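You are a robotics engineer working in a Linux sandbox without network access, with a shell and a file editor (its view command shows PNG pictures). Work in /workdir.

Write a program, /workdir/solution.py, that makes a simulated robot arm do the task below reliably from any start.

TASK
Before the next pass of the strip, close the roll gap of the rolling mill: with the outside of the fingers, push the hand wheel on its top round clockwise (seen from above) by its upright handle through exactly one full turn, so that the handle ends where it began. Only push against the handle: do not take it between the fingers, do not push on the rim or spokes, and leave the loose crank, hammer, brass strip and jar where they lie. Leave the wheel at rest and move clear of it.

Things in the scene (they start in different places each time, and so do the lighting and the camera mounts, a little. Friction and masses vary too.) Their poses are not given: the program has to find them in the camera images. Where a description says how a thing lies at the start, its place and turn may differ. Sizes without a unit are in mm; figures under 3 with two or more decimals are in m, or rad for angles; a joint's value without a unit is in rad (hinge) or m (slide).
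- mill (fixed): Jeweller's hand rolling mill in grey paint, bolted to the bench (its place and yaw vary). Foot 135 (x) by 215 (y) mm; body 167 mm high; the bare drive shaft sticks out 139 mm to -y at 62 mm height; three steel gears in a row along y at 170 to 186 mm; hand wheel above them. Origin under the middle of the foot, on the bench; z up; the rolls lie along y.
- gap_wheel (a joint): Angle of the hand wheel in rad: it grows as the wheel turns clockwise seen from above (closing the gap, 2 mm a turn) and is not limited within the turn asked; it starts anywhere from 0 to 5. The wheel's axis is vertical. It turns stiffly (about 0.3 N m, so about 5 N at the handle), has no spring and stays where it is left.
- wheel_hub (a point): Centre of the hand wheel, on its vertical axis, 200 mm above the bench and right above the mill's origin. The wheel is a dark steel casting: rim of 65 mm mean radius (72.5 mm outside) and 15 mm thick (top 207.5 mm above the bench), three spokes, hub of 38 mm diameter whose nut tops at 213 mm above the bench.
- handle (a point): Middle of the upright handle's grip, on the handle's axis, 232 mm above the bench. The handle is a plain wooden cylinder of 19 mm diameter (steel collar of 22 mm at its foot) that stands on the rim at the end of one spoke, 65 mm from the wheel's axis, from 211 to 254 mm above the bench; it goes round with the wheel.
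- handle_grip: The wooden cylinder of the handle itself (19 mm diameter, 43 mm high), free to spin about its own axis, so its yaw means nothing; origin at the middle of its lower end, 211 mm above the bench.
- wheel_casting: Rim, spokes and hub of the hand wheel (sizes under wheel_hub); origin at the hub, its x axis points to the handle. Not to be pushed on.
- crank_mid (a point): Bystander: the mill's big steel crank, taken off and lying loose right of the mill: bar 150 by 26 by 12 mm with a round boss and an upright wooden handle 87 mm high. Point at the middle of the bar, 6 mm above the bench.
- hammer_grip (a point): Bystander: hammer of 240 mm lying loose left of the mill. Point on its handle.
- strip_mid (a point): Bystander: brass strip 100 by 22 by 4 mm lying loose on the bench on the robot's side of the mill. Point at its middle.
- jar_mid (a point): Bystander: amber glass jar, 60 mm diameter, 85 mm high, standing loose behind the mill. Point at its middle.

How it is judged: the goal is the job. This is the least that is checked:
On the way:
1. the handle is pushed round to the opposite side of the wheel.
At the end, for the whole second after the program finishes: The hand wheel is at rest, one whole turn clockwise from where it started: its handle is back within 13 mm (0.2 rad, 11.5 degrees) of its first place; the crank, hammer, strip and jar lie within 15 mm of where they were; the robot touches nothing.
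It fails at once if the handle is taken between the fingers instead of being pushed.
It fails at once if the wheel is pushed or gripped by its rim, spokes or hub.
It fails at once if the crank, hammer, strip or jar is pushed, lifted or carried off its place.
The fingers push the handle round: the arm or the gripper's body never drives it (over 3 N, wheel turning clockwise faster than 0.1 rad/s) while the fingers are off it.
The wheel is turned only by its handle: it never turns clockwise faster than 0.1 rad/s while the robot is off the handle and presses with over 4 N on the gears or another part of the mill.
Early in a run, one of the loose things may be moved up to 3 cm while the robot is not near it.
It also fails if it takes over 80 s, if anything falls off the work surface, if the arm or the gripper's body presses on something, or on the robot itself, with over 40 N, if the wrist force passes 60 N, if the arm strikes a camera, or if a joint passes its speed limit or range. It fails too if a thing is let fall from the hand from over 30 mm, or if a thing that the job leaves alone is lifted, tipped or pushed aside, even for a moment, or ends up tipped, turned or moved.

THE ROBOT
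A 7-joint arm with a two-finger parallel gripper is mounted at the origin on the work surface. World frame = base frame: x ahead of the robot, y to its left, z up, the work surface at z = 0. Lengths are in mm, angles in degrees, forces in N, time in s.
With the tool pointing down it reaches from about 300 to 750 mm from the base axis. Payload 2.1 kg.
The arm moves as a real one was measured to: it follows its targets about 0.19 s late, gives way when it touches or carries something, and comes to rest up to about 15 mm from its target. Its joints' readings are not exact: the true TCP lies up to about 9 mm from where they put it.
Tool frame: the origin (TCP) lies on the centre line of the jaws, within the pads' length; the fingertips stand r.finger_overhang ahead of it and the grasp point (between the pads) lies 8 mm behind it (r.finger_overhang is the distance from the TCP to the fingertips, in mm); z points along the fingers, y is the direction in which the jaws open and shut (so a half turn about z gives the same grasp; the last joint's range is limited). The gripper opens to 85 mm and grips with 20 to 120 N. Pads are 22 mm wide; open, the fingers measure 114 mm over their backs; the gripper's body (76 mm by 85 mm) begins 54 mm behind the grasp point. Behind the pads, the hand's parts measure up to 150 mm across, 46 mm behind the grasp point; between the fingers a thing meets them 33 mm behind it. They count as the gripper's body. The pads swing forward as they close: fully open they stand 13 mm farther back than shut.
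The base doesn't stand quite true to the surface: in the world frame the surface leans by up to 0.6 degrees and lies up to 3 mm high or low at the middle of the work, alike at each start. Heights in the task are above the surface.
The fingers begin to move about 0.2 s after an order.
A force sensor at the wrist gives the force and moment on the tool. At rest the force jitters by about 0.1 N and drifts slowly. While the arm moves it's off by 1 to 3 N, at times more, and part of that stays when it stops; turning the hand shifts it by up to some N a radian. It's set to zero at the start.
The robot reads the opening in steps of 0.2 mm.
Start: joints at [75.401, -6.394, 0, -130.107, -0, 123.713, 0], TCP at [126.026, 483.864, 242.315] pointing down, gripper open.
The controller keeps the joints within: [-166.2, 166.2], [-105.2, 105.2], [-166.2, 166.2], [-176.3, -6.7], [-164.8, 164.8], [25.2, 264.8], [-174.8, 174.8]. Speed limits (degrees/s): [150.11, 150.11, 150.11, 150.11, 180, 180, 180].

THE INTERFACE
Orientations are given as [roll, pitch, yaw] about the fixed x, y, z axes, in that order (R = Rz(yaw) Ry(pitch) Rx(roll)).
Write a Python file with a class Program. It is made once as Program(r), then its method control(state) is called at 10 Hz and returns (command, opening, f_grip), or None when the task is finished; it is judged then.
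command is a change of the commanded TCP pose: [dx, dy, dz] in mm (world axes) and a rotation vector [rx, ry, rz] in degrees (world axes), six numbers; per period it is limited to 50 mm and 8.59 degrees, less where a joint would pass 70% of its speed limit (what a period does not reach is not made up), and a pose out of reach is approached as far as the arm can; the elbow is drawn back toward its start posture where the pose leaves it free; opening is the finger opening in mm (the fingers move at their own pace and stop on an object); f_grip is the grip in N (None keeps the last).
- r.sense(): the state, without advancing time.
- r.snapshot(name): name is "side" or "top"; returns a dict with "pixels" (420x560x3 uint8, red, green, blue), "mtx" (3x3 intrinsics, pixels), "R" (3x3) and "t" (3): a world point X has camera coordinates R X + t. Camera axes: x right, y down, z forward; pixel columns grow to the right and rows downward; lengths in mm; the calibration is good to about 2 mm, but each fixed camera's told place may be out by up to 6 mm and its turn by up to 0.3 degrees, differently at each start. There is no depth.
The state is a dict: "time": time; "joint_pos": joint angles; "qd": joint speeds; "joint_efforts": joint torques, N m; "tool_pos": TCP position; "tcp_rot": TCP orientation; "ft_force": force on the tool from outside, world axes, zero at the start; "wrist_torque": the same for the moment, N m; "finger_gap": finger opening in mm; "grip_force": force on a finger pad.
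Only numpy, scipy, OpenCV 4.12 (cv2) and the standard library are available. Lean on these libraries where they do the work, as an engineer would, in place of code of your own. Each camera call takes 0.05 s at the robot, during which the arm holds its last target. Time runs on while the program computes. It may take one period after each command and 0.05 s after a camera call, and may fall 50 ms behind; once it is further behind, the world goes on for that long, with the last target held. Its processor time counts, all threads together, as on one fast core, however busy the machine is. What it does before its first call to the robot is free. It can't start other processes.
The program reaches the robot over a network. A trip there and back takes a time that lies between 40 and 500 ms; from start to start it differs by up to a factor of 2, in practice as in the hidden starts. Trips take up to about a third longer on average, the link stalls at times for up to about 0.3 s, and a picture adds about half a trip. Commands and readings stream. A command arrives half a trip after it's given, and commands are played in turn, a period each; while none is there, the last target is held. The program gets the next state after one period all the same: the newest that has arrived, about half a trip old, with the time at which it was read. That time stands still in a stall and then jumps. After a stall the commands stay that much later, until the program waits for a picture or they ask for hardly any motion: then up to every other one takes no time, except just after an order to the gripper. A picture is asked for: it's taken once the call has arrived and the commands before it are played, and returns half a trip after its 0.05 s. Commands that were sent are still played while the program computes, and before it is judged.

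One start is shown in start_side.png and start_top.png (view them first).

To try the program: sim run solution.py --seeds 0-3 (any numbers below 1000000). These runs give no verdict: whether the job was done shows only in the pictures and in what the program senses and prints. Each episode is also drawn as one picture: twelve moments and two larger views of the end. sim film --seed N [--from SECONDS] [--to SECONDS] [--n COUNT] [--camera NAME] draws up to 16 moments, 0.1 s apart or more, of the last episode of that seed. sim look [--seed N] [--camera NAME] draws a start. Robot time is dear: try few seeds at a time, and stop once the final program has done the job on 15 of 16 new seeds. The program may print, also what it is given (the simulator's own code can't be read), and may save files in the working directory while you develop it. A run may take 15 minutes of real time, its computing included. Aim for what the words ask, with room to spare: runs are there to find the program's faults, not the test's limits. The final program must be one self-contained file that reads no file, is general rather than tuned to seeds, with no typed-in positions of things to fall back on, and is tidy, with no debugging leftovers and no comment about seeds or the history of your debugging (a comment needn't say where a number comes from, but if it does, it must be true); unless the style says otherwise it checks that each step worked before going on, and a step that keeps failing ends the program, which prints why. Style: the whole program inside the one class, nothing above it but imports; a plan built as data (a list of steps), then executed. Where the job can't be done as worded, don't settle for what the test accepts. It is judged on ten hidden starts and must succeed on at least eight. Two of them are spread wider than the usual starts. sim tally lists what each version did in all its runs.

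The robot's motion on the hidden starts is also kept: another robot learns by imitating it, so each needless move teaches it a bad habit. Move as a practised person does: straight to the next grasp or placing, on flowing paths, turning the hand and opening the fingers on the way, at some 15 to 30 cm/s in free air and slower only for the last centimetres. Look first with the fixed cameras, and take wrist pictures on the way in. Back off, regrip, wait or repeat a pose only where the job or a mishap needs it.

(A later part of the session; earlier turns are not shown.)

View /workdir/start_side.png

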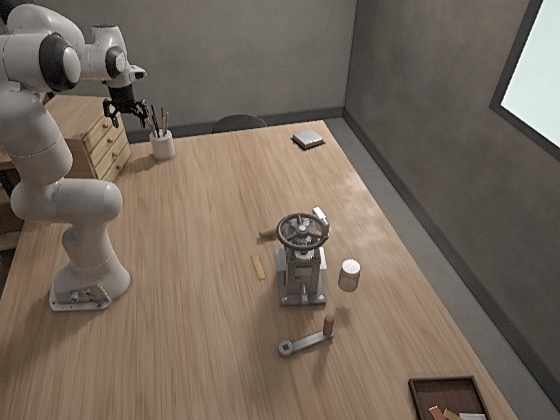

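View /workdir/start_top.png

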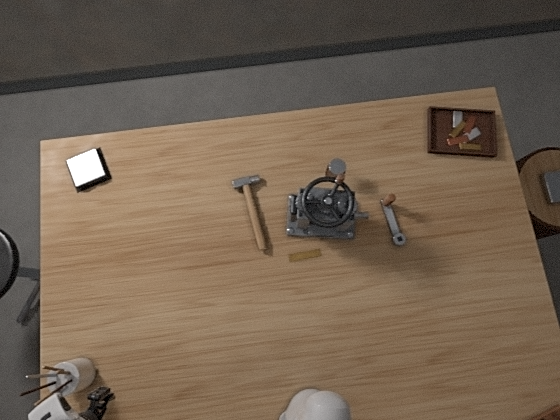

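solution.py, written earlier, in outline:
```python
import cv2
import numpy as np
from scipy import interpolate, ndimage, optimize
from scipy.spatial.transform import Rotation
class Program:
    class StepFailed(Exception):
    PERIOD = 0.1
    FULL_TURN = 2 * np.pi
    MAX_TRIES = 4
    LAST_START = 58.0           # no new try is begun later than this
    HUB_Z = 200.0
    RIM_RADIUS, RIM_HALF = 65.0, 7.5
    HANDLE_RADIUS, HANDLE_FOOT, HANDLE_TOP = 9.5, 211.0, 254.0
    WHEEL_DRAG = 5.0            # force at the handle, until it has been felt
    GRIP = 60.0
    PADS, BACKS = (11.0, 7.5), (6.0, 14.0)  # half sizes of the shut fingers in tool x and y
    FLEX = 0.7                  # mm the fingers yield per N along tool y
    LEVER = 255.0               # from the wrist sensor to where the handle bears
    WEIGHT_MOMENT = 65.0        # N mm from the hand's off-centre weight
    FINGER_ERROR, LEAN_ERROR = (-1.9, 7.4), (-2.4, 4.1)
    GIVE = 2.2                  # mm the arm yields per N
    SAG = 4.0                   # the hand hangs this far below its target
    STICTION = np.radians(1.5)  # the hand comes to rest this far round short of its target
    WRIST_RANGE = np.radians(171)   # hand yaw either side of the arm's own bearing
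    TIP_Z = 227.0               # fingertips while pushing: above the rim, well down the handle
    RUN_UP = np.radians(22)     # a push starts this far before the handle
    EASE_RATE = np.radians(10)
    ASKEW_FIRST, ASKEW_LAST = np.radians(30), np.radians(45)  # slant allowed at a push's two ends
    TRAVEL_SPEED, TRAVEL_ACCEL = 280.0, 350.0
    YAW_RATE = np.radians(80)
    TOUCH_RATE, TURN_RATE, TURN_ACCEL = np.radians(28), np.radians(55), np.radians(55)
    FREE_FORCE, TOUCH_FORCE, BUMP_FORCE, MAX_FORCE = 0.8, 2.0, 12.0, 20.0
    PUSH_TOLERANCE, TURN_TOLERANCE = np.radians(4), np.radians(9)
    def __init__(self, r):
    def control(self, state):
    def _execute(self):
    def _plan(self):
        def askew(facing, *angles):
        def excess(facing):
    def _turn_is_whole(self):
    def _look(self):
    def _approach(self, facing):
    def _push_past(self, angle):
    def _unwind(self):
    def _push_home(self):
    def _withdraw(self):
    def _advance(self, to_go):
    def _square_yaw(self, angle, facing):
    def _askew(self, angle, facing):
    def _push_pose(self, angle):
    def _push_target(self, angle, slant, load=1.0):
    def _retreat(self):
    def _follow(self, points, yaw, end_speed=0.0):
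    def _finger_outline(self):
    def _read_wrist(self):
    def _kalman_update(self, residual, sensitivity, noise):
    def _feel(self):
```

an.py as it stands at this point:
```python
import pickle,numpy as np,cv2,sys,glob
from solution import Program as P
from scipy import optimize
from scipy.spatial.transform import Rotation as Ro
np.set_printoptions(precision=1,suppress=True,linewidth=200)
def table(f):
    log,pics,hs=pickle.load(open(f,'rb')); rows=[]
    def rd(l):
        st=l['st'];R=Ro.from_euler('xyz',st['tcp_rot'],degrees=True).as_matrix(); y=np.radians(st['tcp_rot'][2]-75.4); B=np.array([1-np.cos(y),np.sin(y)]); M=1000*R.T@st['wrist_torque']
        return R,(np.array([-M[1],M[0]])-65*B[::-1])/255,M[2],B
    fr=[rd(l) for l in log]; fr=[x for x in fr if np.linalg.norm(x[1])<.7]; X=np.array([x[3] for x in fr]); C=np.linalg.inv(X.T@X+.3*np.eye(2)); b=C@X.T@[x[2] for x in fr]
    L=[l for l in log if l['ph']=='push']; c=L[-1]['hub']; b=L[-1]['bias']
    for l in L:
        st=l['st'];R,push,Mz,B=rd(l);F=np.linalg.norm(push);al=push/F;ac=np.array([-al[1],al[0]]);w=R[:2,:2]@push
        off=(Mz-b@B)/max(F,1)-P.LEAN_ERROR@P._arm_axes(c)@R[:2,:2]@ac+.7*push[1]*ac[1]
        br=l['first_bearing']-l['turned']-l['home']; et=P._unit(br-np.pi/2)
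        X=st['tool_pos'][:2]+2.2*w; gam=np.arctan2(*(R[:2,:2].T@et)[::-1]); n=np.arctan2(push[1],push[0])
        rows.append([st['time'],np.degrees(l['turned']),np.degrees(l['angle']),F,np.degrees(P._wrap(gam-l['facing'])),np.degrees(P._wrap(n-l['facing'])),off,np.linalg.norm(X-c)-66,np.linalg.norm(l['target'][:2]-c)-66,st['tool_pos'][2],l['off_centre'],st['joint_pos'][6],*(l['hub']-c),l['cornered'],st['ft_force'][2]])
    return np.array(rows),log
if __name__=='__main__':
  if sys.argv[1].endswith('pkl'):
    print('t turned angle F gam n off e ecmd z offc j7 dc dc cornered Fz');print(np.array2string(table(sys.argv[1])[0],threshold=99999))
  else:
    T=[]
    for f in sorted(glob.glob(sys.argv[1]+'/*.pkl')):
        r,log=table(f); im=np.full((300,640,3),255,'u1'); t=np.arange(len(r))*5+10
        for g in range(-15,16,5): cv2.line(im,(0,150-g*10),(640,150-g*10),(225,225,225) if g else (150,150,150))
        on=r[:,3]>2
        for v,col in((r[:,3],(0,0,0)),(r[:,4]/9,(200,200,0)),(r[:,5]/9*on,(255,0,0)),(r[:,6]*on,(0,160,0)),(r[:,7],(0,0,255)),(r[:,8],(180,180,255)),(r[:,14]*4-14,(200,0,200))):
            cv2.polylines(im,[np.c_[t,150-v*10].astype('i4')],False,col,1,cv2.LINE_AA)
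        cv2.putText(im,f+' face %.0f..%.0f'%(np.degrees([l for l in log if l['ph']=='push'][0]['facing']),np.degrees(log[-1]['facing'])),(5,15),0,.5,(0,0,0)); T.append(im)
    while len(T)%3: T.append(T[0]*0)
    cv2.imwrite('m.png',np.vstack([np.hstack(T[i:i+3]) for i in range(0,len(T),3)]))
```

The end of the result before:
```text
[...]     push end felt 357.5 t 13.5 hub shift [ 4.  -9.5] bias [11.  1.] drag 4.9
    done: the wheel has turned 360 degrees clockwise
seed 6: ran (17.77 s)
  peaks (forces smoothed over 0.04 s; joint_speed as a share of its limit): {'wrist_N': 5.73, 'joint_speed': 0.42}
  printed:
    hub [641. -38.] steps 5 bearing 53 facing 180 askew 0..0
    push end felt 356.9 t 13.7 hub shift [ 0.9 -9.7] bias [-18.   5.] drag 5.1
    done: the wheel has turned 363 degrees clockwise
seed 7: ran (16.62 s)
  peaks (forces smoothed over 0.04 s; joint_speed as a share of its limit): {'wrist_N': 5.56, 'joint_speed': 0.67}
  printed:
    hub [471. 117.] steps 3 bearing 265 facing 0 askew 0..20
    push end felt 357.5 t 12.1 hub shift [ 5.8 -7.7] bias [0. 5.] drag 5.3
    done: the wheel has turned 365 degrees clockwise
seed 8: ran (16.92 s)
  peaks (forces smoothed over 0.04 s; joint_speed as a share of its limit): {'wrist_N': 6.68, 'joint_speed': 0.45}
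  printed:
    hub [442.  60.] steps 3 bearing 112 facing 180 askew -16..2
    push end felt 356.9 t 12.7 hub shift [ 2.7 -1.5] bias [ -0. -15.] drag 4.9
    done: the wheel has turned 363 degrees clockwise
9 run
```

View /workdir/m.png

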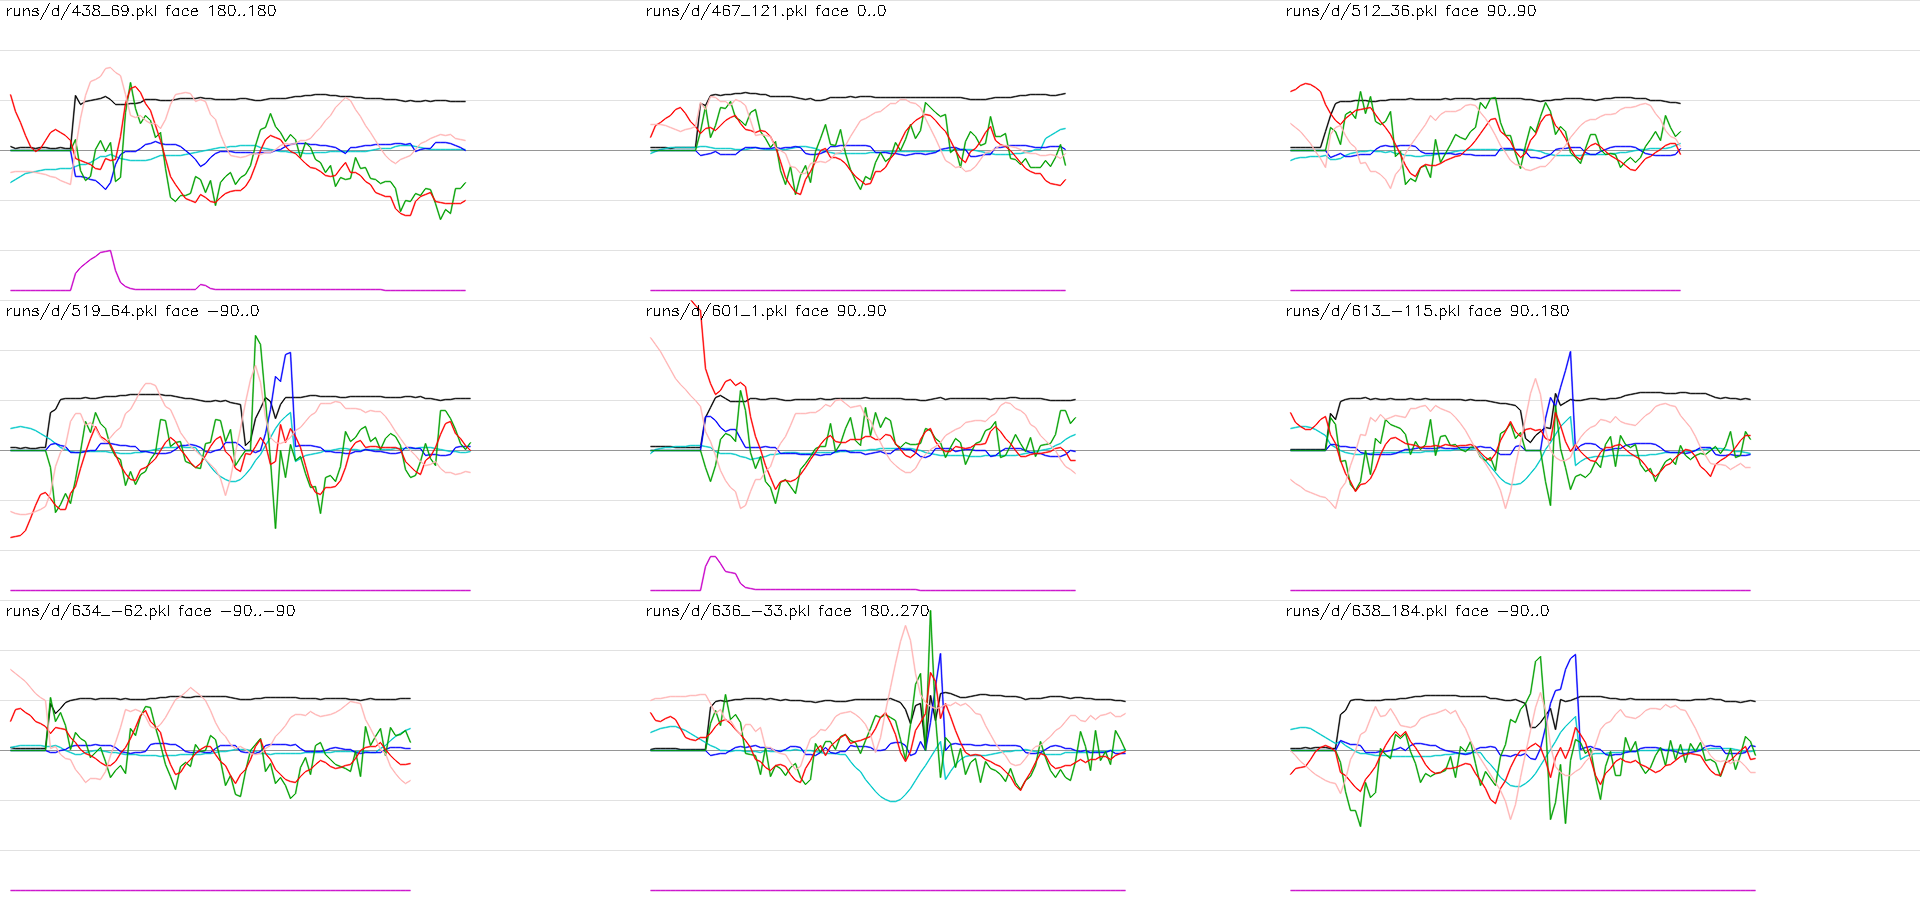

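```bash
cd /workdir; cat > fit2.py <<'E'
import pickle,glob,numpy as np,sys,cv2
from an import table,P,Ro
np.set_printoptions(precision=2,suppress=True,linewidth=200)
im=np.full((700,1500,3),255,'u1')
for g in range(-10,11,5): cv2.line(im,(0,350-g*30),(1500,350-g*30),(220,220,220))
for g in range(0,361,45): cv2.line(im,(20+g*4,0),(20+g*4,700),(220,220,220))
A=[];seqs=[]
for j,f in enumerate(sorted(glob.glob(sys.argv[1]+'/*.pkl'))):
    r,log=table(f); L=[l for l in log if l['ph']=='push']; c=L[-1]['hub']; az=np.arctan2(c[1],c[0]); D=np.hypot(*c); q=[]
    for i in range(7,len(L)):
        if 4<r[i,3]<7 and abs(r[i,5])<10 and r[i-6:i,3].min()>4 and abs(r[i-6:i,5]).max()<10:
            ph=(L[i-4]['first_bearing']-(L[i-4]['angle']+L[i-5]['angle'])/2+np.radians(9)-az)%(2*np.pi); rate=(r[i-3,2]-r[i-6,2])/.3
            u=(r[i-4,8]+r[i-5,8])/2-r[i,7]; A.append([ph,rate,D,u,j,r[i,7],r[i,6]])
            k=np.clip((D-430)/280,0,1); cv2.circle(im,(int(20+4*np.degrees(ph)),int(350-30*u)),3,(int(255*k),0,int(255*(1-k))),-1 if rate>45 else 1)
A=np.array(A); x=np.radians(np.arange(361)); cv2.polylines(im,[np.c_[20+4*np.arange(361),350-30*(2+2.9*np.sin(2*x)+np.cos(4*x-.66))].astype('i4')],False,(0,160,0))
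cv2.imwrite('m.png',im)
ph,rate,D,u=A[:,:4].T
print('now',np.std(u-(2+2.9*np.sin(2*ph)+np.cos(4*ph-.66))),'e',A[:,5].mean(),A[:,5].std(),'off',A[:,6].mean(),A[:,6].std())
H=lambda k:np.c_[np.cos(k*ph),np.sin(k*ph)]; one=np.ones((len(ph),1)); s=(rate/55-1)[:,None]; d=((D-560)/100)[:,None]
for nm,X in dict(h2=[one,H(2)],h24=[one,H(2),H(4)],h246=[one,H(2),H(4),H(6)],h1=[one,H(2),H(4),H(1)],h13=[one,H(2),H(4),H(1),H(3)],rate=[one,H(2),H(4),s,s*H(2)],dist=[one,H(2),H(4),d,d*H(2),d*H(4)],all=[one,H(2),H(4),H(1),s,s*H(2),d*H(2)]).items():
    X=np.hstack(X); w=np.linalg.lstsq(X,u,rcond=None)[0]; print(nm,w,np.std(u-X@w).round(2))
E
python3 fit2.py runs/d; python3 an.py runs/d/601_1.pkl | head -24;  python3 an.py runs/d/636_-33.pkl | sed -n 40,66p
```

View /workdir/m.png

```text
now 1.9607379419419637 e -0.6297999124815693 1.9126633051433675 off -0.14577065271707143 2.2281752570147533
h2 [2.36 0.21 2.53] 2.08
h24 [2.35 0.22 2.54 0.94 0.56] 1.93
h246 [ 2.36  0.22  2.54  0.94  0.56  0.43 -0.22] 1.9
h1 [ 2.36  0.18  2.52  0.94  0.55 -0.9   0.74] 1.76
h13 [ 2.36  0.18  2.52  0.94  0.55 -0.9   0.74  0.04 -0.25] 1.75
rate [2.45 0.47 2.7  1.12 0.52 2.07 4.28 4.33] 1.83
dist [ 2.35  0.23  2.53  0.95  0.55 -0.16 -0.05  0.34  0.18  0.02] 1.92
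all [ 2.49  0.44  2.62  1.11  0.48 -0.97  0.7   2.46  4.33  3.91  0.05  0.21] 1.63
t turned angle F gam n off e ecmd z offc j7 dc dc cornered Fz
[[   4.     0.   -19.2    0.4   -3.3  -84.2    0.8   22.    11.3  288.8    0.  -161.1   -4.9   -1.6    0.    -1. ]
 [   4.2    0.   -16.4    0.4    0.7 -122.2   -6.1   17.3   10.6  258.1    0.  -166.2   -4.9   -1.6    0.    -0.7]
 [   4.3    0.   -13.6    0.3    1.5 -131.6    1.2   17.     9.8  250.8    0.  -167.    -4.9   -1.6    0.    -2.2]
 [   4.4    0.   -10.8    0.3    1.9 -126.7   -4.3   17.1    9.   247.6    0.  -167.4   -4.9   -1.6    0.    -0.4]
 [   4.5    0.    -8.     0.3    2.5 -114.     2.5   16.8    8.   245.     0.  -168.    -4.9   -1.6    0.     0. ]
 [   4.6    0.    -5.2    0.2    2.8 -119.     1.3   16.6    7.1  243.2    0.  -168.1   -4.9   -1.6    0.    -0.2]
 [   4.7    0.    -2.4    0.3    3.1 -125.3    0.4   16.4    6.6  242.     0.  -168.1   -4.9   -1.6    0.    -0.3]
 [   4.8    0.     0.4    0.3    3.4 -115.3   -5.3   15.8    6.1  241.7    0.  -168.1   -4.9   -1.6    0.     0.4]
 [   4.9    0.     3.2    0.3    3.7 -127.2    0.5   15.2    5.5  241.7    0.  -168.1   -4.9   -1.6    0.    -0.1]
 [   5.     0.     6.     0.3    4.  -126.2    3.6   14.4    4.9  241.8    0.  -168.2   -4.9   -1.6    0.    -0.2]
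 [   5.1    0.     8.8    0.3    4.3 -118.2    0.4   14.     4.4  241.8    0.  -168.2   -4.9   -1.6    0.    -0.4]
 [   5.2    0.    11.6    3.3    3.2   30.5   -1.8    8.2    1.9  241.8    4.2 -168.1   -3.7   -1.9    0.6    0.8]
 [   5.3   -0.1   13.3    4.3    2.3   30.5   -3.1    6.7    0.8  241.8    6.2 -167.3   -3.4   -2.     0.8    2.7]
 [   5.4   -1.    15.     5.2   -1.    26.9   -1.5    5.6   -0.5  241.8    7.5 -164.9   -2.9   -2.1    0.8    2.9]
 [   5.5   -0.6   17.3    5.4   -3.3   20.6    1.1    6.    -2.1  241.8    8.3 -162.    -2.3   -2.2    0.7    2.9]
 [   5.6    2.3   20.1    5.2   -3.1   17.     1.7    6.8   -3.   241.8    8.4 -159.    -2.2   -2.3    0.5    2.5]
 [   5.7    5.3   23.4    4.9   -2.7   18.4    1.5    7.    -3.7  241.8    8.7 -156.    -2.2   -2.3    0.4    3.5]
 [   5.8    7.    27.     4.9   -3.6   18.1    0.8    6.4   -4.2  241.8    8.6 -153.2   -2.1   -2.4    0.4    2.9]
 [   5.9    6.2   31.2    4.8   -5.9   10.1    6.     6.8   -5.9  241.8    9.2 -151.6   -1.6   -3.     0.2    2.1]
 [   6.     7.2   35.9    4.9   -6.6    2.6    3.9    6.4   -5.5  241.8    7.6 -150.    -1.7   -2.9    0.1    1.6]
 [   6.1    8.8   41.2    5.2   -8.1    2.3   -0.3    3.4   -4.2  241.7    4.8 -147.4   -1.9   -2.4    0.     1.6]
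 [   6.2   11.9   46.6    5.1   -7.9    2.1   -1.8    1.4   -2.9  241.7    2.6 -144.6   -1.9   -2.1    0.     2. ]
 [   6.3   14.9   52.1    5.    -6.7    2.2   -0.6    0.1   -3.   241.7    1.8 -141.9   -1.9   -2.9    0.     2.5]
 [   7.9  116.   154.8    4.8   -3.8   -1.6    1.4    1.2    3.6  240.    -1.2  -36.7    0.3   -0.7    0.     0.9]
 [   8.   121.5  160.3    4.9   -4.4   -1.3    1.6    1.6    3.8  240.    -0.9  -31.2    0.3   -0.8    0.    -0.1]
 [   8.1  121.5  165.4    5.   -10.     4.2    0.9    0.6    3.8  240.    -0.9  -26.1    0.3   -0.8    0.     0.7]
 [   8.2  121.5  169.7    5.   -15.6    3.3    0.7    0.8    3.6  240.    -0.9  -20.8    0.3   -0.8    0.    -0.1]
 [   8.3  121.5  173.3    5.   -19.7    3.2   -0.4    0.9    3.2  240.    -0.9  -16.9    0.3   -0.8    0.    -0.1]
 [   8.4  121.5  176.     5.1  -26.6    2.9    1.     1.1    2.6  240.    -0.9  -10.1    0.3   -0.8    0.     0.3]
 [   8.5  121.5  178.     5.1  -32.2    2.5    2.2    1.3    1.6  240.    -0.9   -4.6    0.3   -0.8    0.     0.6]
 [   8.6  121.5  179.2    5.1  -37.1   -0.2    3.5    2.1   -0.2  239.9   -0.9    0.3    0.3   -0.8    0.    -0.4]
 [   8.7  121.5  179.5    5.   -42.    -0.5    3.2    3.3    1.3  239.9   -0.9    5.2    0.3   -0.8    0.     1.3]
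 [   8.8  121.5  179.5    5.1  -44.6    0.9    3.6    3.8    3.9  239.9   -0.9    7.9    0.3   -0.8    0.    -0.4]
 [   8.9  121.5  179.5    5.2  -46.1    5.8    3.2    2.8    6.3  239.9   -0.9    9.6    0.3   -0.8    0.     0. ]
 [   9.   121.5  179.5    4.9  -46.     6.7    2.9    1.5    8.6  239.9   -0.9   10.1    0.3   -0.8    0.     0.4]
 [   9.1  121.5  179.5    4.7  -44.2    6.9    1.    -0.2   10.9  239.8   -0.9    8.8    0.3   -0.8    0.    -0.4]
 [   9.2  121.5  179.5    4.1  -40.2    4.    -0.9   -1.1   12.4  239.7   -0.9    5.1    0.3   -0.8    0.     1.7]
 [   9.3  121.5  179.9    2.7  -34.4   -5.     2.6   -0.2   11.   239.7   -0.9   -0.5    0.3   -0.8    0.     3. ]
 [   9.4  121.5  181.1    4.5  -27.7   -3.1    6.6    1.9    7.6  239.7   -0.9   -7.2    0.3   -0.8    0.     0.5]
 [   9.5  121.5  183.1    4.6  -20.6    7.7    7.6    2.8    5.5  239.7   -0.9  -14.3    0.3   -0.8    0.     1.1]
 [   9.6  121.5  185.8    0.2  -13.7  140.3    8.3    3.7    4.7  239.6   -0.9  -21.1    0.3   -0.6    0.     1. ]
 [   9.7  121.5  189.4    5.5   -7.    25.    14.     7.7    4.4  239.3   -0.9  -27.9    0.3   -0.6    0.    -1.5]
 [   9.8  121.5  193.7    3.     0.9   57.5    3.3    6.9    4.2  239.1   -0.9  -35.7    0.3   -0.6    0.     2.2]
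 [   9.9  121.5  198.8    5.7    7.8   86.5   -2.8    3.1    4.2  239.2   -0.9  -42.4    0.3   -0.6    0.     1.5]
 [  10.   172.6  204.3    5.7  -26.3   -0.1    1.3    4.6    4.6  239.3   -0.5  -46.9    0.1   -0.9    0.     0.2]
 [  10.1  176.3  209.8    5.7  -19.4    4.7    0.6    3.4    4.5  239.3    0.2  -49.8    0.1   -1.     0.     0.6]
 [  10.2  181.1  215.3    5.4  -13.     5.7   -1.8    1.9    4.8  239.2   -0.1  -50.8    0.    -1.1    0.     0.8]
 [  10.3  185.   220.8    5.2   -8.9    4.8    0.1    0.7    4.5  239.2    0.3  -50.8    0.1   -1.     0.     0.5]
 [  10.4  189.2  226.3    5.3   -6.     5.2   -2.5   -0.2    4.6  239.2   -0.4  -49.2    0.    -1.1    0.    -0.3]
 [  10.5  192.7  231.8    5.4   -5.2    4.8   -1.3   -0.5    4.2  239.2   -0.4  -46.4    0.    -1.1    0.     0.1]
```

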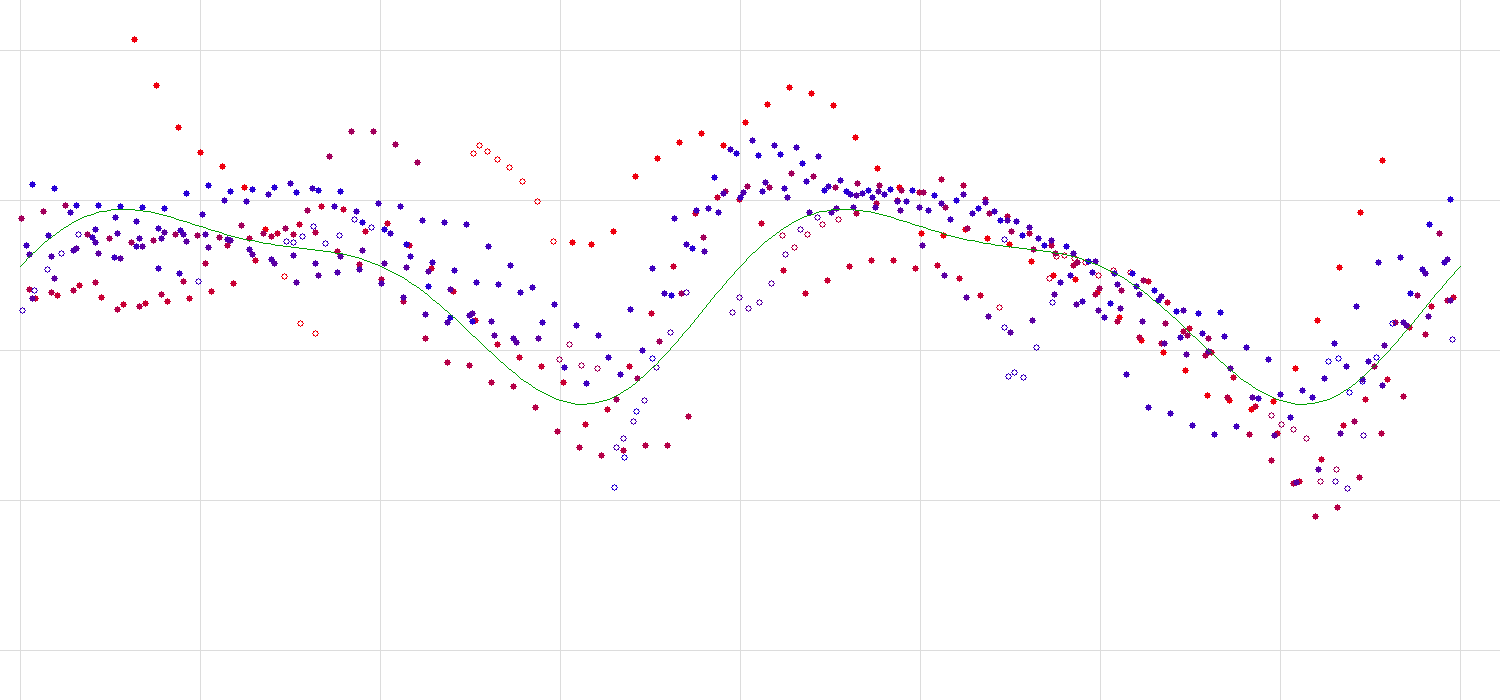

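```bash
cd /workdir; cat > truth.py <<'E'
import pickle,glob,numpy as np,sys,cv2
from solution import Program as P
from scipy import optimize
np.set_printoptions(precision=1,suppress=True,linewidth=200)
T=[]
for f in sorted(glob.glob(sys.argv[1]+'/*.pkl')):
    log,pics,hs=pickle.load(open(f,'rb')); fb=float(log[-1]['first_bearing']); out=[]; row=[]
    for cam in('top','side'):
        a,b=pics[0][cam],pics[-1][cam]; c=hs[cam]
        im=[cv2.GaussianBlur(np.log(v['pixels'].astype('f4')+10),(0,0),.7) for v in(a,b)]
        g=np.arange(-12,12.1,2); U,V=[x.ravel()[None] for x in np.meshgrid(g,g)]; z=np.arange(222,255,6.)[:,None]
        def pts(t):
            h=c+65*P._unit(fb-t); return np.stack(np.broadcast_arrays(h[0]+U,h[1]+V,z),-1)
        A=P._sample(a,im[0],pts(0)); A=A-A.mean((0,1)); ts=np.radians(np.arange(-15,15.1,.5)); s=[]
        for t in ts:
            B=P._sample(b,im[1],pts(t));B=B-B.mean((0,1)); s.append((A*B).sum()/np.sqrt((A*A).sum()*(B*B).sum()))
        out.append(np.degrees(ts[np.argmax(s)]))
        for v in(a,b):
            p=(np.r_[c,215]@v['R'].T+v['t'])@v['mtx'].T;u=p[:2]/p[2];k=3.5
            row.append(cv2.warpAffine(v['pixels'],np.array([[k,0,115-k*u[0]],[0,k,115-k*u[1]]]),(230,230),flags=cv2.INTER_CUBIC))
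    L=[l for l in log if l['ph']=='push']; i0=[i for i,l in enumerate(L) if abs(l['home']-2*np.pi)>1e-9][0]
    pre=L[i0-1]; tg=(L[max(i0-5,0)]['target']+L[max(i0-6,0)]['target'])[:2]/2; h=pre['st']['tool_pos'][:2]; o=(h-pre['hub'])/np.linalg.norm(h-pre['hub']); trav=(pre['hub']-[126,484]);trav/=np.linalg.norm(trav)
    print(f,'img',np.array(out),'program %.1f'%(np.degrees(log[-1]['turned'])-360),'felt %.1f'%(np.degrees(L[-1]['turned'])-360),'home %.1f'%(np.degrees(L[-1]['home'])-360),'| pre-touch radial err %.1f'%(np.linalg.norm(h-pre['hub'])-np.linalg.norm(tg-pre['hub'])),'outward',P._arm_axes(h)@o,'n',i0)
    T.append(np.hstack(row))
if len(T)%2:T.append(T[0]*0)
cv2.imwrite('m.png',np.hstack([np.vstack(T[::2]),np.vstack(T[1::2])])[...,::-1])
E
python3 truth.py runs/d
```

View /workdir/m.png

```text
runs/d/438_69.pkl img [2.5 3. ] program 3.0 felt -5.3 home -0.2 | pre-touch radial err 2.9 outward [-0.4  0.9] n 13
runs/d/467_121.pkl img [3. 0.] program 5.0 felt -4.3 home 3.1 | pre-touch radial err 0.2 outward [ 0.1 -1. ] n 10
runs/d/512_36.pkl img [0.  0.5] program 0.0 felt -6.3 home -2.4 | pre-touch radial err 4.0 outward [-1.  -0.3] n 8
runs/d/519_64.pkl img [-1.5 -1. ] program -2.0 felt -6.6 home 2.6 | pre-touch radial err 2.5 outward [ 0.8 -0.6] n 8
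runs/d/601_1.pkl img [2.  1.5] program 2.0 felt -5.5 home -3.5 | pre-touch radial err 6.4 outward [-1.  -0.1] n 11
runs/d/613_-115.pkl img [-3.  -3.5] program -5.0 felt -4.9 home -4.6 | pre-touch radial err 7.2 outward [-0.9  0.4] n 8
runs/d/634_-62.pkl img [-1.  -0.5] program -1.0 felt -6.0 home 2.6 | pre-touch radial err -4.3 outward [1.  0.1] n 8
runs/d/636_-33.pkl img [3.  3.5] program 3.0 felt -5.3 home -0.3 | pre-touch radial err -4.0 outward [0.3 0.9] n 12
runs/d/638_184.pkl img [-1.5 -0.5] program 0.0 felt -5.0 home 1.8 | pre-touch radial err 2.4 outward [ 0.9 -0.4] n 10
```

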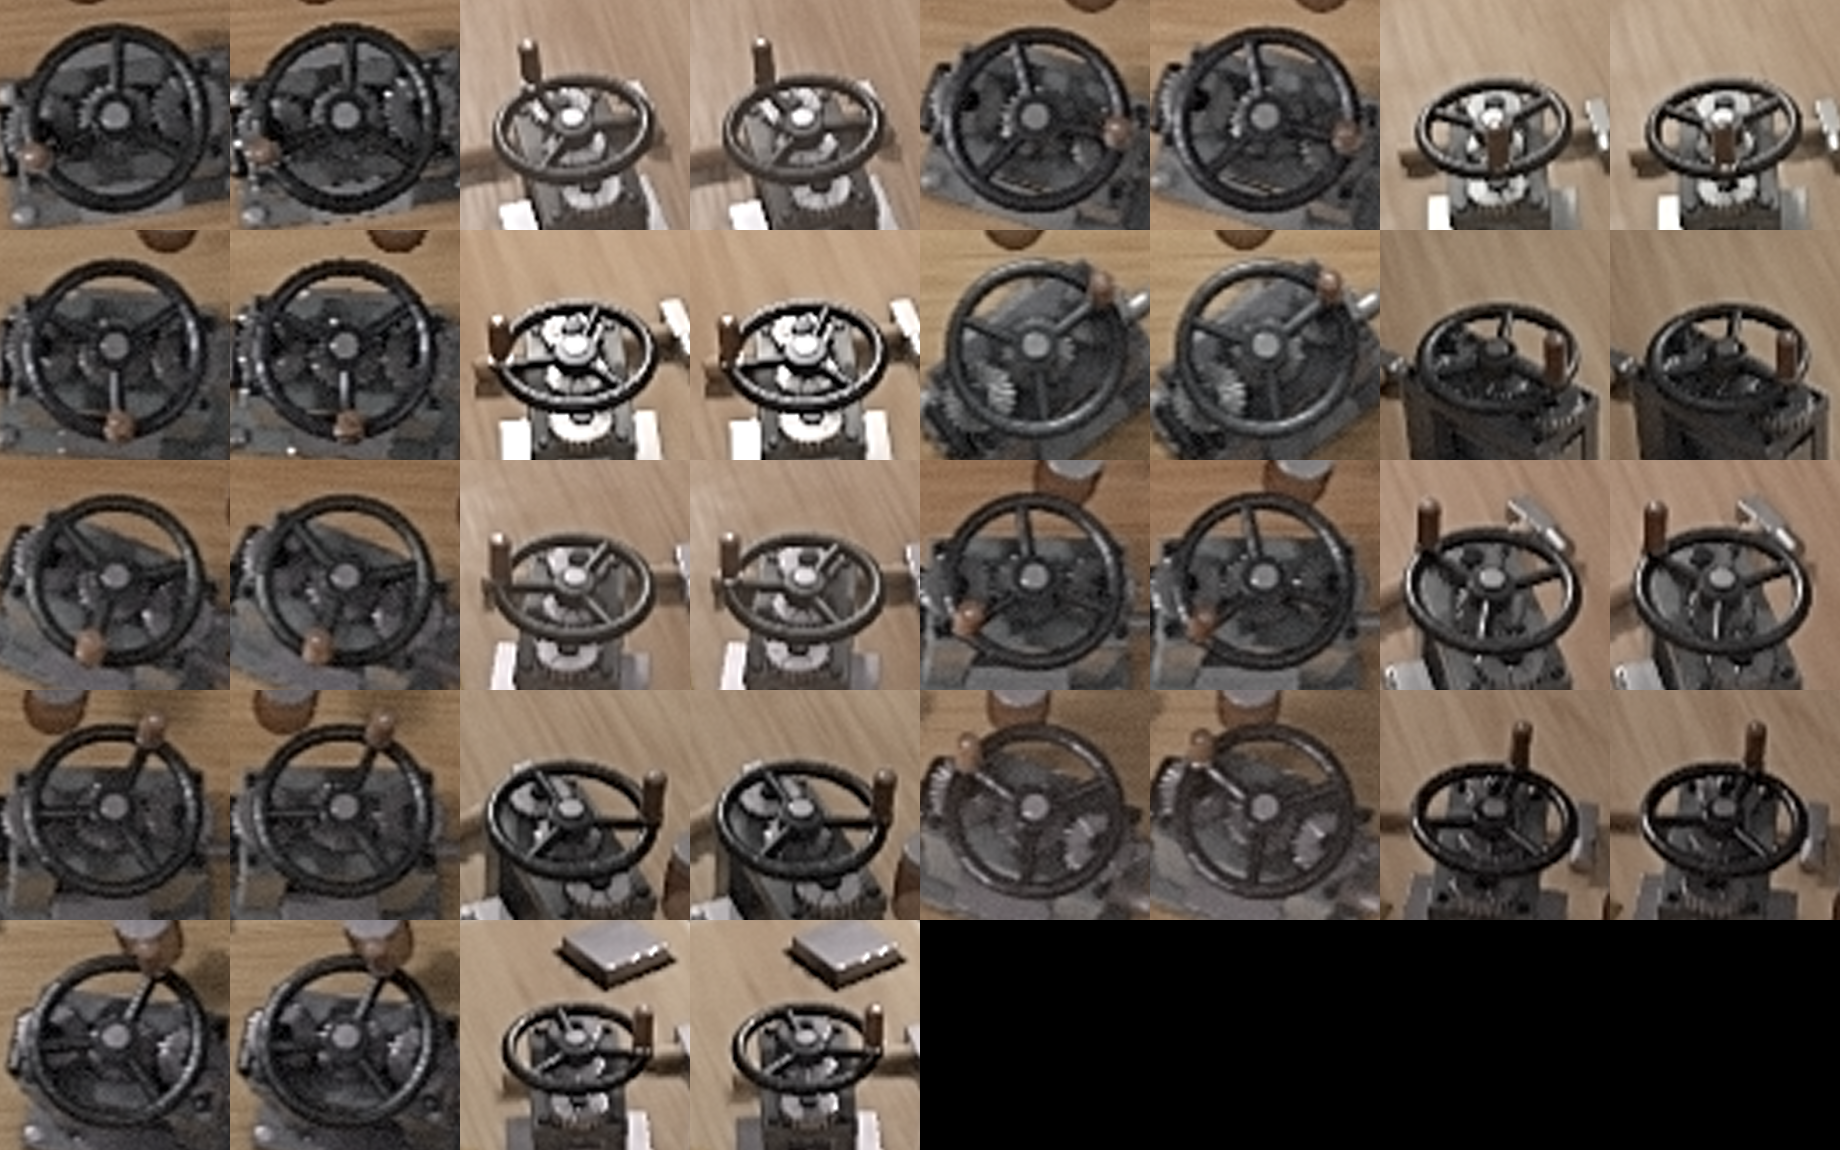

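```bash
cd /workdir; cat > t15.py <<'E'
import pickle,glob,numpy as np,sys
np.set_printoptions(precision=0,suppress=True,linewidth=200)
for f in sorted(glob.glob(sys.argv[1]+'/*.pkl')):
    log,pics,hs=pickle.load(open(f,'rb')); qd=np.array([l['st']['qd'] for l in log]); q=np.array([l['st']['joint_pos'] for l in log]); i,j=np.unravel_index(abs(qd).argmax(),qd.shape); t=np.array([l['st']['time'] for l in log])
    Z=[l['st']['tool_pos'][2] for l in log if l['ph']=='push' and l['home']!=2*np.pi]
    print(f,abs(qd).max(0),'at',round(t[i],1),log[i]['ph'],'j7 %.1f %.1f j4 %.0f'%(q[:,6].min(),q[:,6].max(),q[:,3].max()),'maxgap %.2f'%np.diff(t)[3:].max(),'tip z %.0f..%.0f'%(min(Z)-11,max(Z)-11),'end err',log[-1]['st']['tool_pos']-log[-1]['target'])
E
python3 t15.py runs/d; python3 - <<'E'
import pickle,numpy as np
np.set_printoptions(precision=0,suppress=True,linewidth=200)
log=pickle.load(open('/workdir/runs/d/634_-62.pkl','rb'))[0]
for l in log[:46]: print(round(l['st']['time'],2),l['st']['qd'],l['st']['joint_pos'],l['target'],round(np.degrees(l['yaw'])))
E
```

```text
runs/d/438_69.pkl [31. 28. 39. 22. 15. 30. 79.] at 3.0 in j7 -162.0 174.0 j4 -128 maxgap 0.23 tip z 228..230 end err [ -0. -33.  -6.]
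runs/d/467_121.pkl [84. 23. 99. 23. 36. 27. 78.] at 13.7 out j7 -166.7 174.6 j4 -119 maxgap 0.27 tip z 227..228 end err [ 14. -44.  -5.]
runs/d/512_36.pkl [64. 29. 83. 19. 31. 28. 73.] at 13.2 out j7 -160.5 174.8 j4 -116 maxgap 0.13 tip z 231..232 end err [ -0. -11.  -5.]
runs/d/519_64.pkl [23. 30. 18. 27. 17. 24. 73.] at 9.1 push j7 -148.6 172.7 j4 -106 maxgap 0.13 tip z 225..226 end err [10. -6. -5.]
runs/d/601_1.pkl [100.  31. 105.  23.  20.  26.  72.] at 14.5 out j7 -168.2 174.5 j4 -91 maxgap 0.24 tip z 230..231 end err [   3. -101.   -5.]
runs/d/613_-115.pkl [19. 36. 19. 27. 25. 27. 73.] at 9.4 push j7 -155.2 151.0 j4 -87 maxgap 0.12 tip z 226..229 end err [ -1. -14.  -5.]
runs/d/634_-62.pkl [102.  39.  96.  47.  22.  20.  71.] at 14.0 out j7 -173.3 174.4 j4 -76 maxgap 0.17 tip z 227..228 end err [  6. -12.  -1.]
runs/d/636_-33.pkl [26. 34. 19. 33. 20. 22. 75.] at 9.6 push j7 -165.9 141.2 j4 -81 maxgap 0.33 tip z 228..229 end err [ 20. -18.  -5.]
runs/d/638_184.pkl [30. 37. 17. 52. 12. 26. 72.] at 9.3 push j7 -161.0 152.7 j4 -62 maxgap 0.16 tip z 224..225 end err [ 12. -13.  -5.]
0.0 [ 0.  0. -0. -0. -0. -0. -0.] [  75.   -6.   -0. -130.    0.  124.    0.] [127. 483. 242.] 76
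0.45 [ 0.  0.  0.  0.  0. -0.  0.] [  75.   -6.    0. -130.    0.  124.    0.] [130. 480. 246.] 76
0.55 [ 0.  0. -0.  0.  0. -0. -0.] [  75.   -6.    0. -130.    0.  124.   -0.] [135. 475. 250.] 77
0.66 [-0. -0.  0. -0.  0. -0.  0.] [  75.   -6.   -0. -130.   -0.  124.   -0.] [144. 467. 255.] 78
0.75 [-0. -0. -1. -0.  0. -0. -2.] [  75.   -6.   -0. -130.   -0.  124.   -0.] [155. 458. 261.] 79
0.85 [ -1.  -1.  -4.   0.  -0.  -0. -10.] [  75.   -6.   -0. -130.   -0.  124.   -1.] [168. 445. 266.] 81
0.95 [ -3.  -4.  -6.   0.  -0.  -4. -18.] [  75.   -7.   -1. -130.   -0.  124.   -2.] [184. 431. 272.] 83
1.04 [ -6.  -9.  -8.  -1.   0.  -7. -25.] [  75.   -7.   -1. -130.    0.  123.   -4.] [203. 413. 278.] 85
1.15 [ -8. -13. -11.  -4.  -2.  -9. -32.] [  74.   -8.   -2. -130.   -0.  122.   -7.] [224. 395. 283.] 87
1.25 [-10. -16. -13.  -6.  -4.  -9. -38.] [  73.  -10.   -4. -131.   -0.  121.  -11.] [244. 376. 288.] 90
1.35 [-12. -17. -16.  -7.  -6.  -9. -43.] [  72.  -11.   -5. -132.   -1.  120.  -15.] [264. 358. 292.] 92
1.45 [-13. -17. -18.  -7.  -7.  -9. -48.] [  71.  -13.   -7. -132.   -1.  119.  -19.] [285. 339. 296.] 95
1.55 [-15. -16. -19.  -6.  -7.  -8. -52.] [  69.  -15.   -9. -133.   -2.  119.  -24.] [305. 321. 300.] 98
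1.65 [-15. -13. -19.  -4.  -8.  -8. -54.] [  68.  -16.  -11. -134.   -3.  118.  -30.] [326. 302. 304.] 101
1.74 [-15. -10. -19.  -2.  -8.  -7. -56.] [  67.  -17.  -12. -134.   -4.  117.  -35.] [346. 284. 307.] 104
1.85 [-15.  -7. -19.   0.  -7.  -5. -58.] [  65.  -18.  -14. -134.   -5.  116.  -41.] [367. 265. 310.] 108
1.95 [-15.  -5. -18.   0.  -7.  -3. -60.] [  63.  -19.  -16. -134.   -5.  116.  -47.] [388. 246. 313.] 111
2.04 [-15.  -3. -18.   2.  -6.  -3. -61.] [  62.  -19.  -18. -134.   -6.  116.  -52.] [408. 228. 316.] 114
2.15 [-15.  -0. -18.   6.  -5.  -3. -63.] [  60.  -19.  -20. -133.   -6.  115.  -59.] [429. 209. 319.] 118
2.25 [-15.   1. -17.   9.  -3.  -4. -65.] [  59.  -19.  -21. -133.   -7.  115.  -65.] [449. 190. 321.] 121
2.33 [-15.   3. -18.  12.  -2.  -4. -66.] [  58.  -19.  -23. -132.   -7.  115.  -71.] [470. 171. 323.] 125
2.44 [-15.   9. -17.  15.  -0.  -3. -67.] [  56.  -19.  -25. -130.   -7.  114.  -78.] [491. 153. 326.] 128
2.56 [-15.  15. -16.  19.  -0.  -3. -68.] [  54.  -17.  -27. -128.   -7.  114.  -86.] [511. 134. 327.] 132
2.65 [-15.  19. -15.  21.   0.  -3. -68.] [  53.  -16.  -28. -126.   -7.  114.  -92.] [532. 115. 329.] 135
2.75 [-16.  22. -14.  24.   6.  -3. -69.] [  51.  -14.  -30. -124.   -7.  113.  -99.] [553.  97. 331.] 138
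2.84 [-17.  25. -12.  27.  11.  -4. -70.] [  50.  -11.  -31. -122.   -6.  113. -105.] [573.  78. 332.] 141
2.94 [-19.  28. -10.  30.  15.  -5. -71.] [  48.   -9.  -32. -119.   -5.  113. -112.] [594.  59. 333.] 144
3.05 [-22.  31.  -7.  33.  18.  -6. -70.] [  46.   -6.  -33. -116.   -3.  112. -120.] [615.  40. 333.] 147
3.13 [-25.  34.  -5.  36.  20.  -7. -69.] [  44.   -3.  -33. -113.   -1.  112. -126.] [635.  22. 332.] 150
3.26 [-28.  35.  -0.  38.  21.  -9. -65.] [  41.    1.  -34. -108.    1.  111. -134.] [653.   5. 330.] 153
3.36 [-29.  38.   0.  42.  22. -11. -63.] [  38.    5.  -34. -104.    3.  109. -140.] [670. -10. 326.] 155
3.45 [-32.  39.   2.  45.  21. -13. -60.] [  35.    9.  -34. -100.    5.  108. -146.] [685. -24. 320.] 158
3.55 [-36.  39.   9.  47.  18. -14. -54.] [  31.   12.  -33.  -96.    7.  107. -152.] [696. -34. 309.] 160
3.64 [-37.  38.  13.  46.  15. -13. -48.] [  28.   16.  -32.  -91.    9.  106. -156.] [702. -40. 295.] 162
3.75 [-35.  36.  16.  43.  11. -10. -40.] [  24.   20.  -30.  -86.   10.  105. -161.] [704. -44. 280.] 163
3.85 [-31.  32.  17.  34.   6.  -3. -33.] [  21.   23.  -29.  -83.   11.  104. -165.] [705. -46. 268.] 165
3.94 [-26.  26.  18.  22.   1.   0. -27.] [  18.   26.  -27.  -80.   11.  104. -167.] [706. -48. 258.] 166
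4.06 [-22.  17.  21.   8.  -0.   2. -19.] [  16.   28.  -25.  -78.   11.  104. -170.] [706. -50. 250.] 167
4.16 [-22.  10.  27.  -0.  -5.  10. -13.] [  13.   30.  -23.  -78.   11.  105. -172.] [707. -53. 244.] 167
4.26 [-25.   6.  32.  -0. -13.  10.  -6.] [  11.   31.  -20.  -78.   10.  106. -173.] [708. -56. 242.] 167
4.35 [-26.   4.  33.  -1. -16.   9.  -3.] [   9.   31.  -17.  -78.    9.  106. -173.] [708. -60. 242.] 167
4.46 [-23.   2.  28.  -2. -14.   7.  -1.] [   6.   31.  -13.  -78.    7.  107. -173.] [708. -63. 242.] 167
4.55 [-19.   1.  21.  -0. -10.   4.  -1.] [   4.   31.  -11.  -78.    6.  108. -173.] [707. -66. 242.] 167
4.65 [-12.  -0.  11.   0.  -5.   1.  -0.] [   3.   31.   -9.  -78.    5.  108. -173.] [707. -69. 242.] 166
4.75 [-7. -0.  6. -0. -3.  1. -0.] [   2.   31.   -9.  -78.    5.  108. -173.] [706. -73. 242.] 166
4.86 [-5. -0.  4.  0. -2.  1.  0.] [   1.   31.   -8.  -78.    5.  108. -173.] [705. -76. 242.] 166
```

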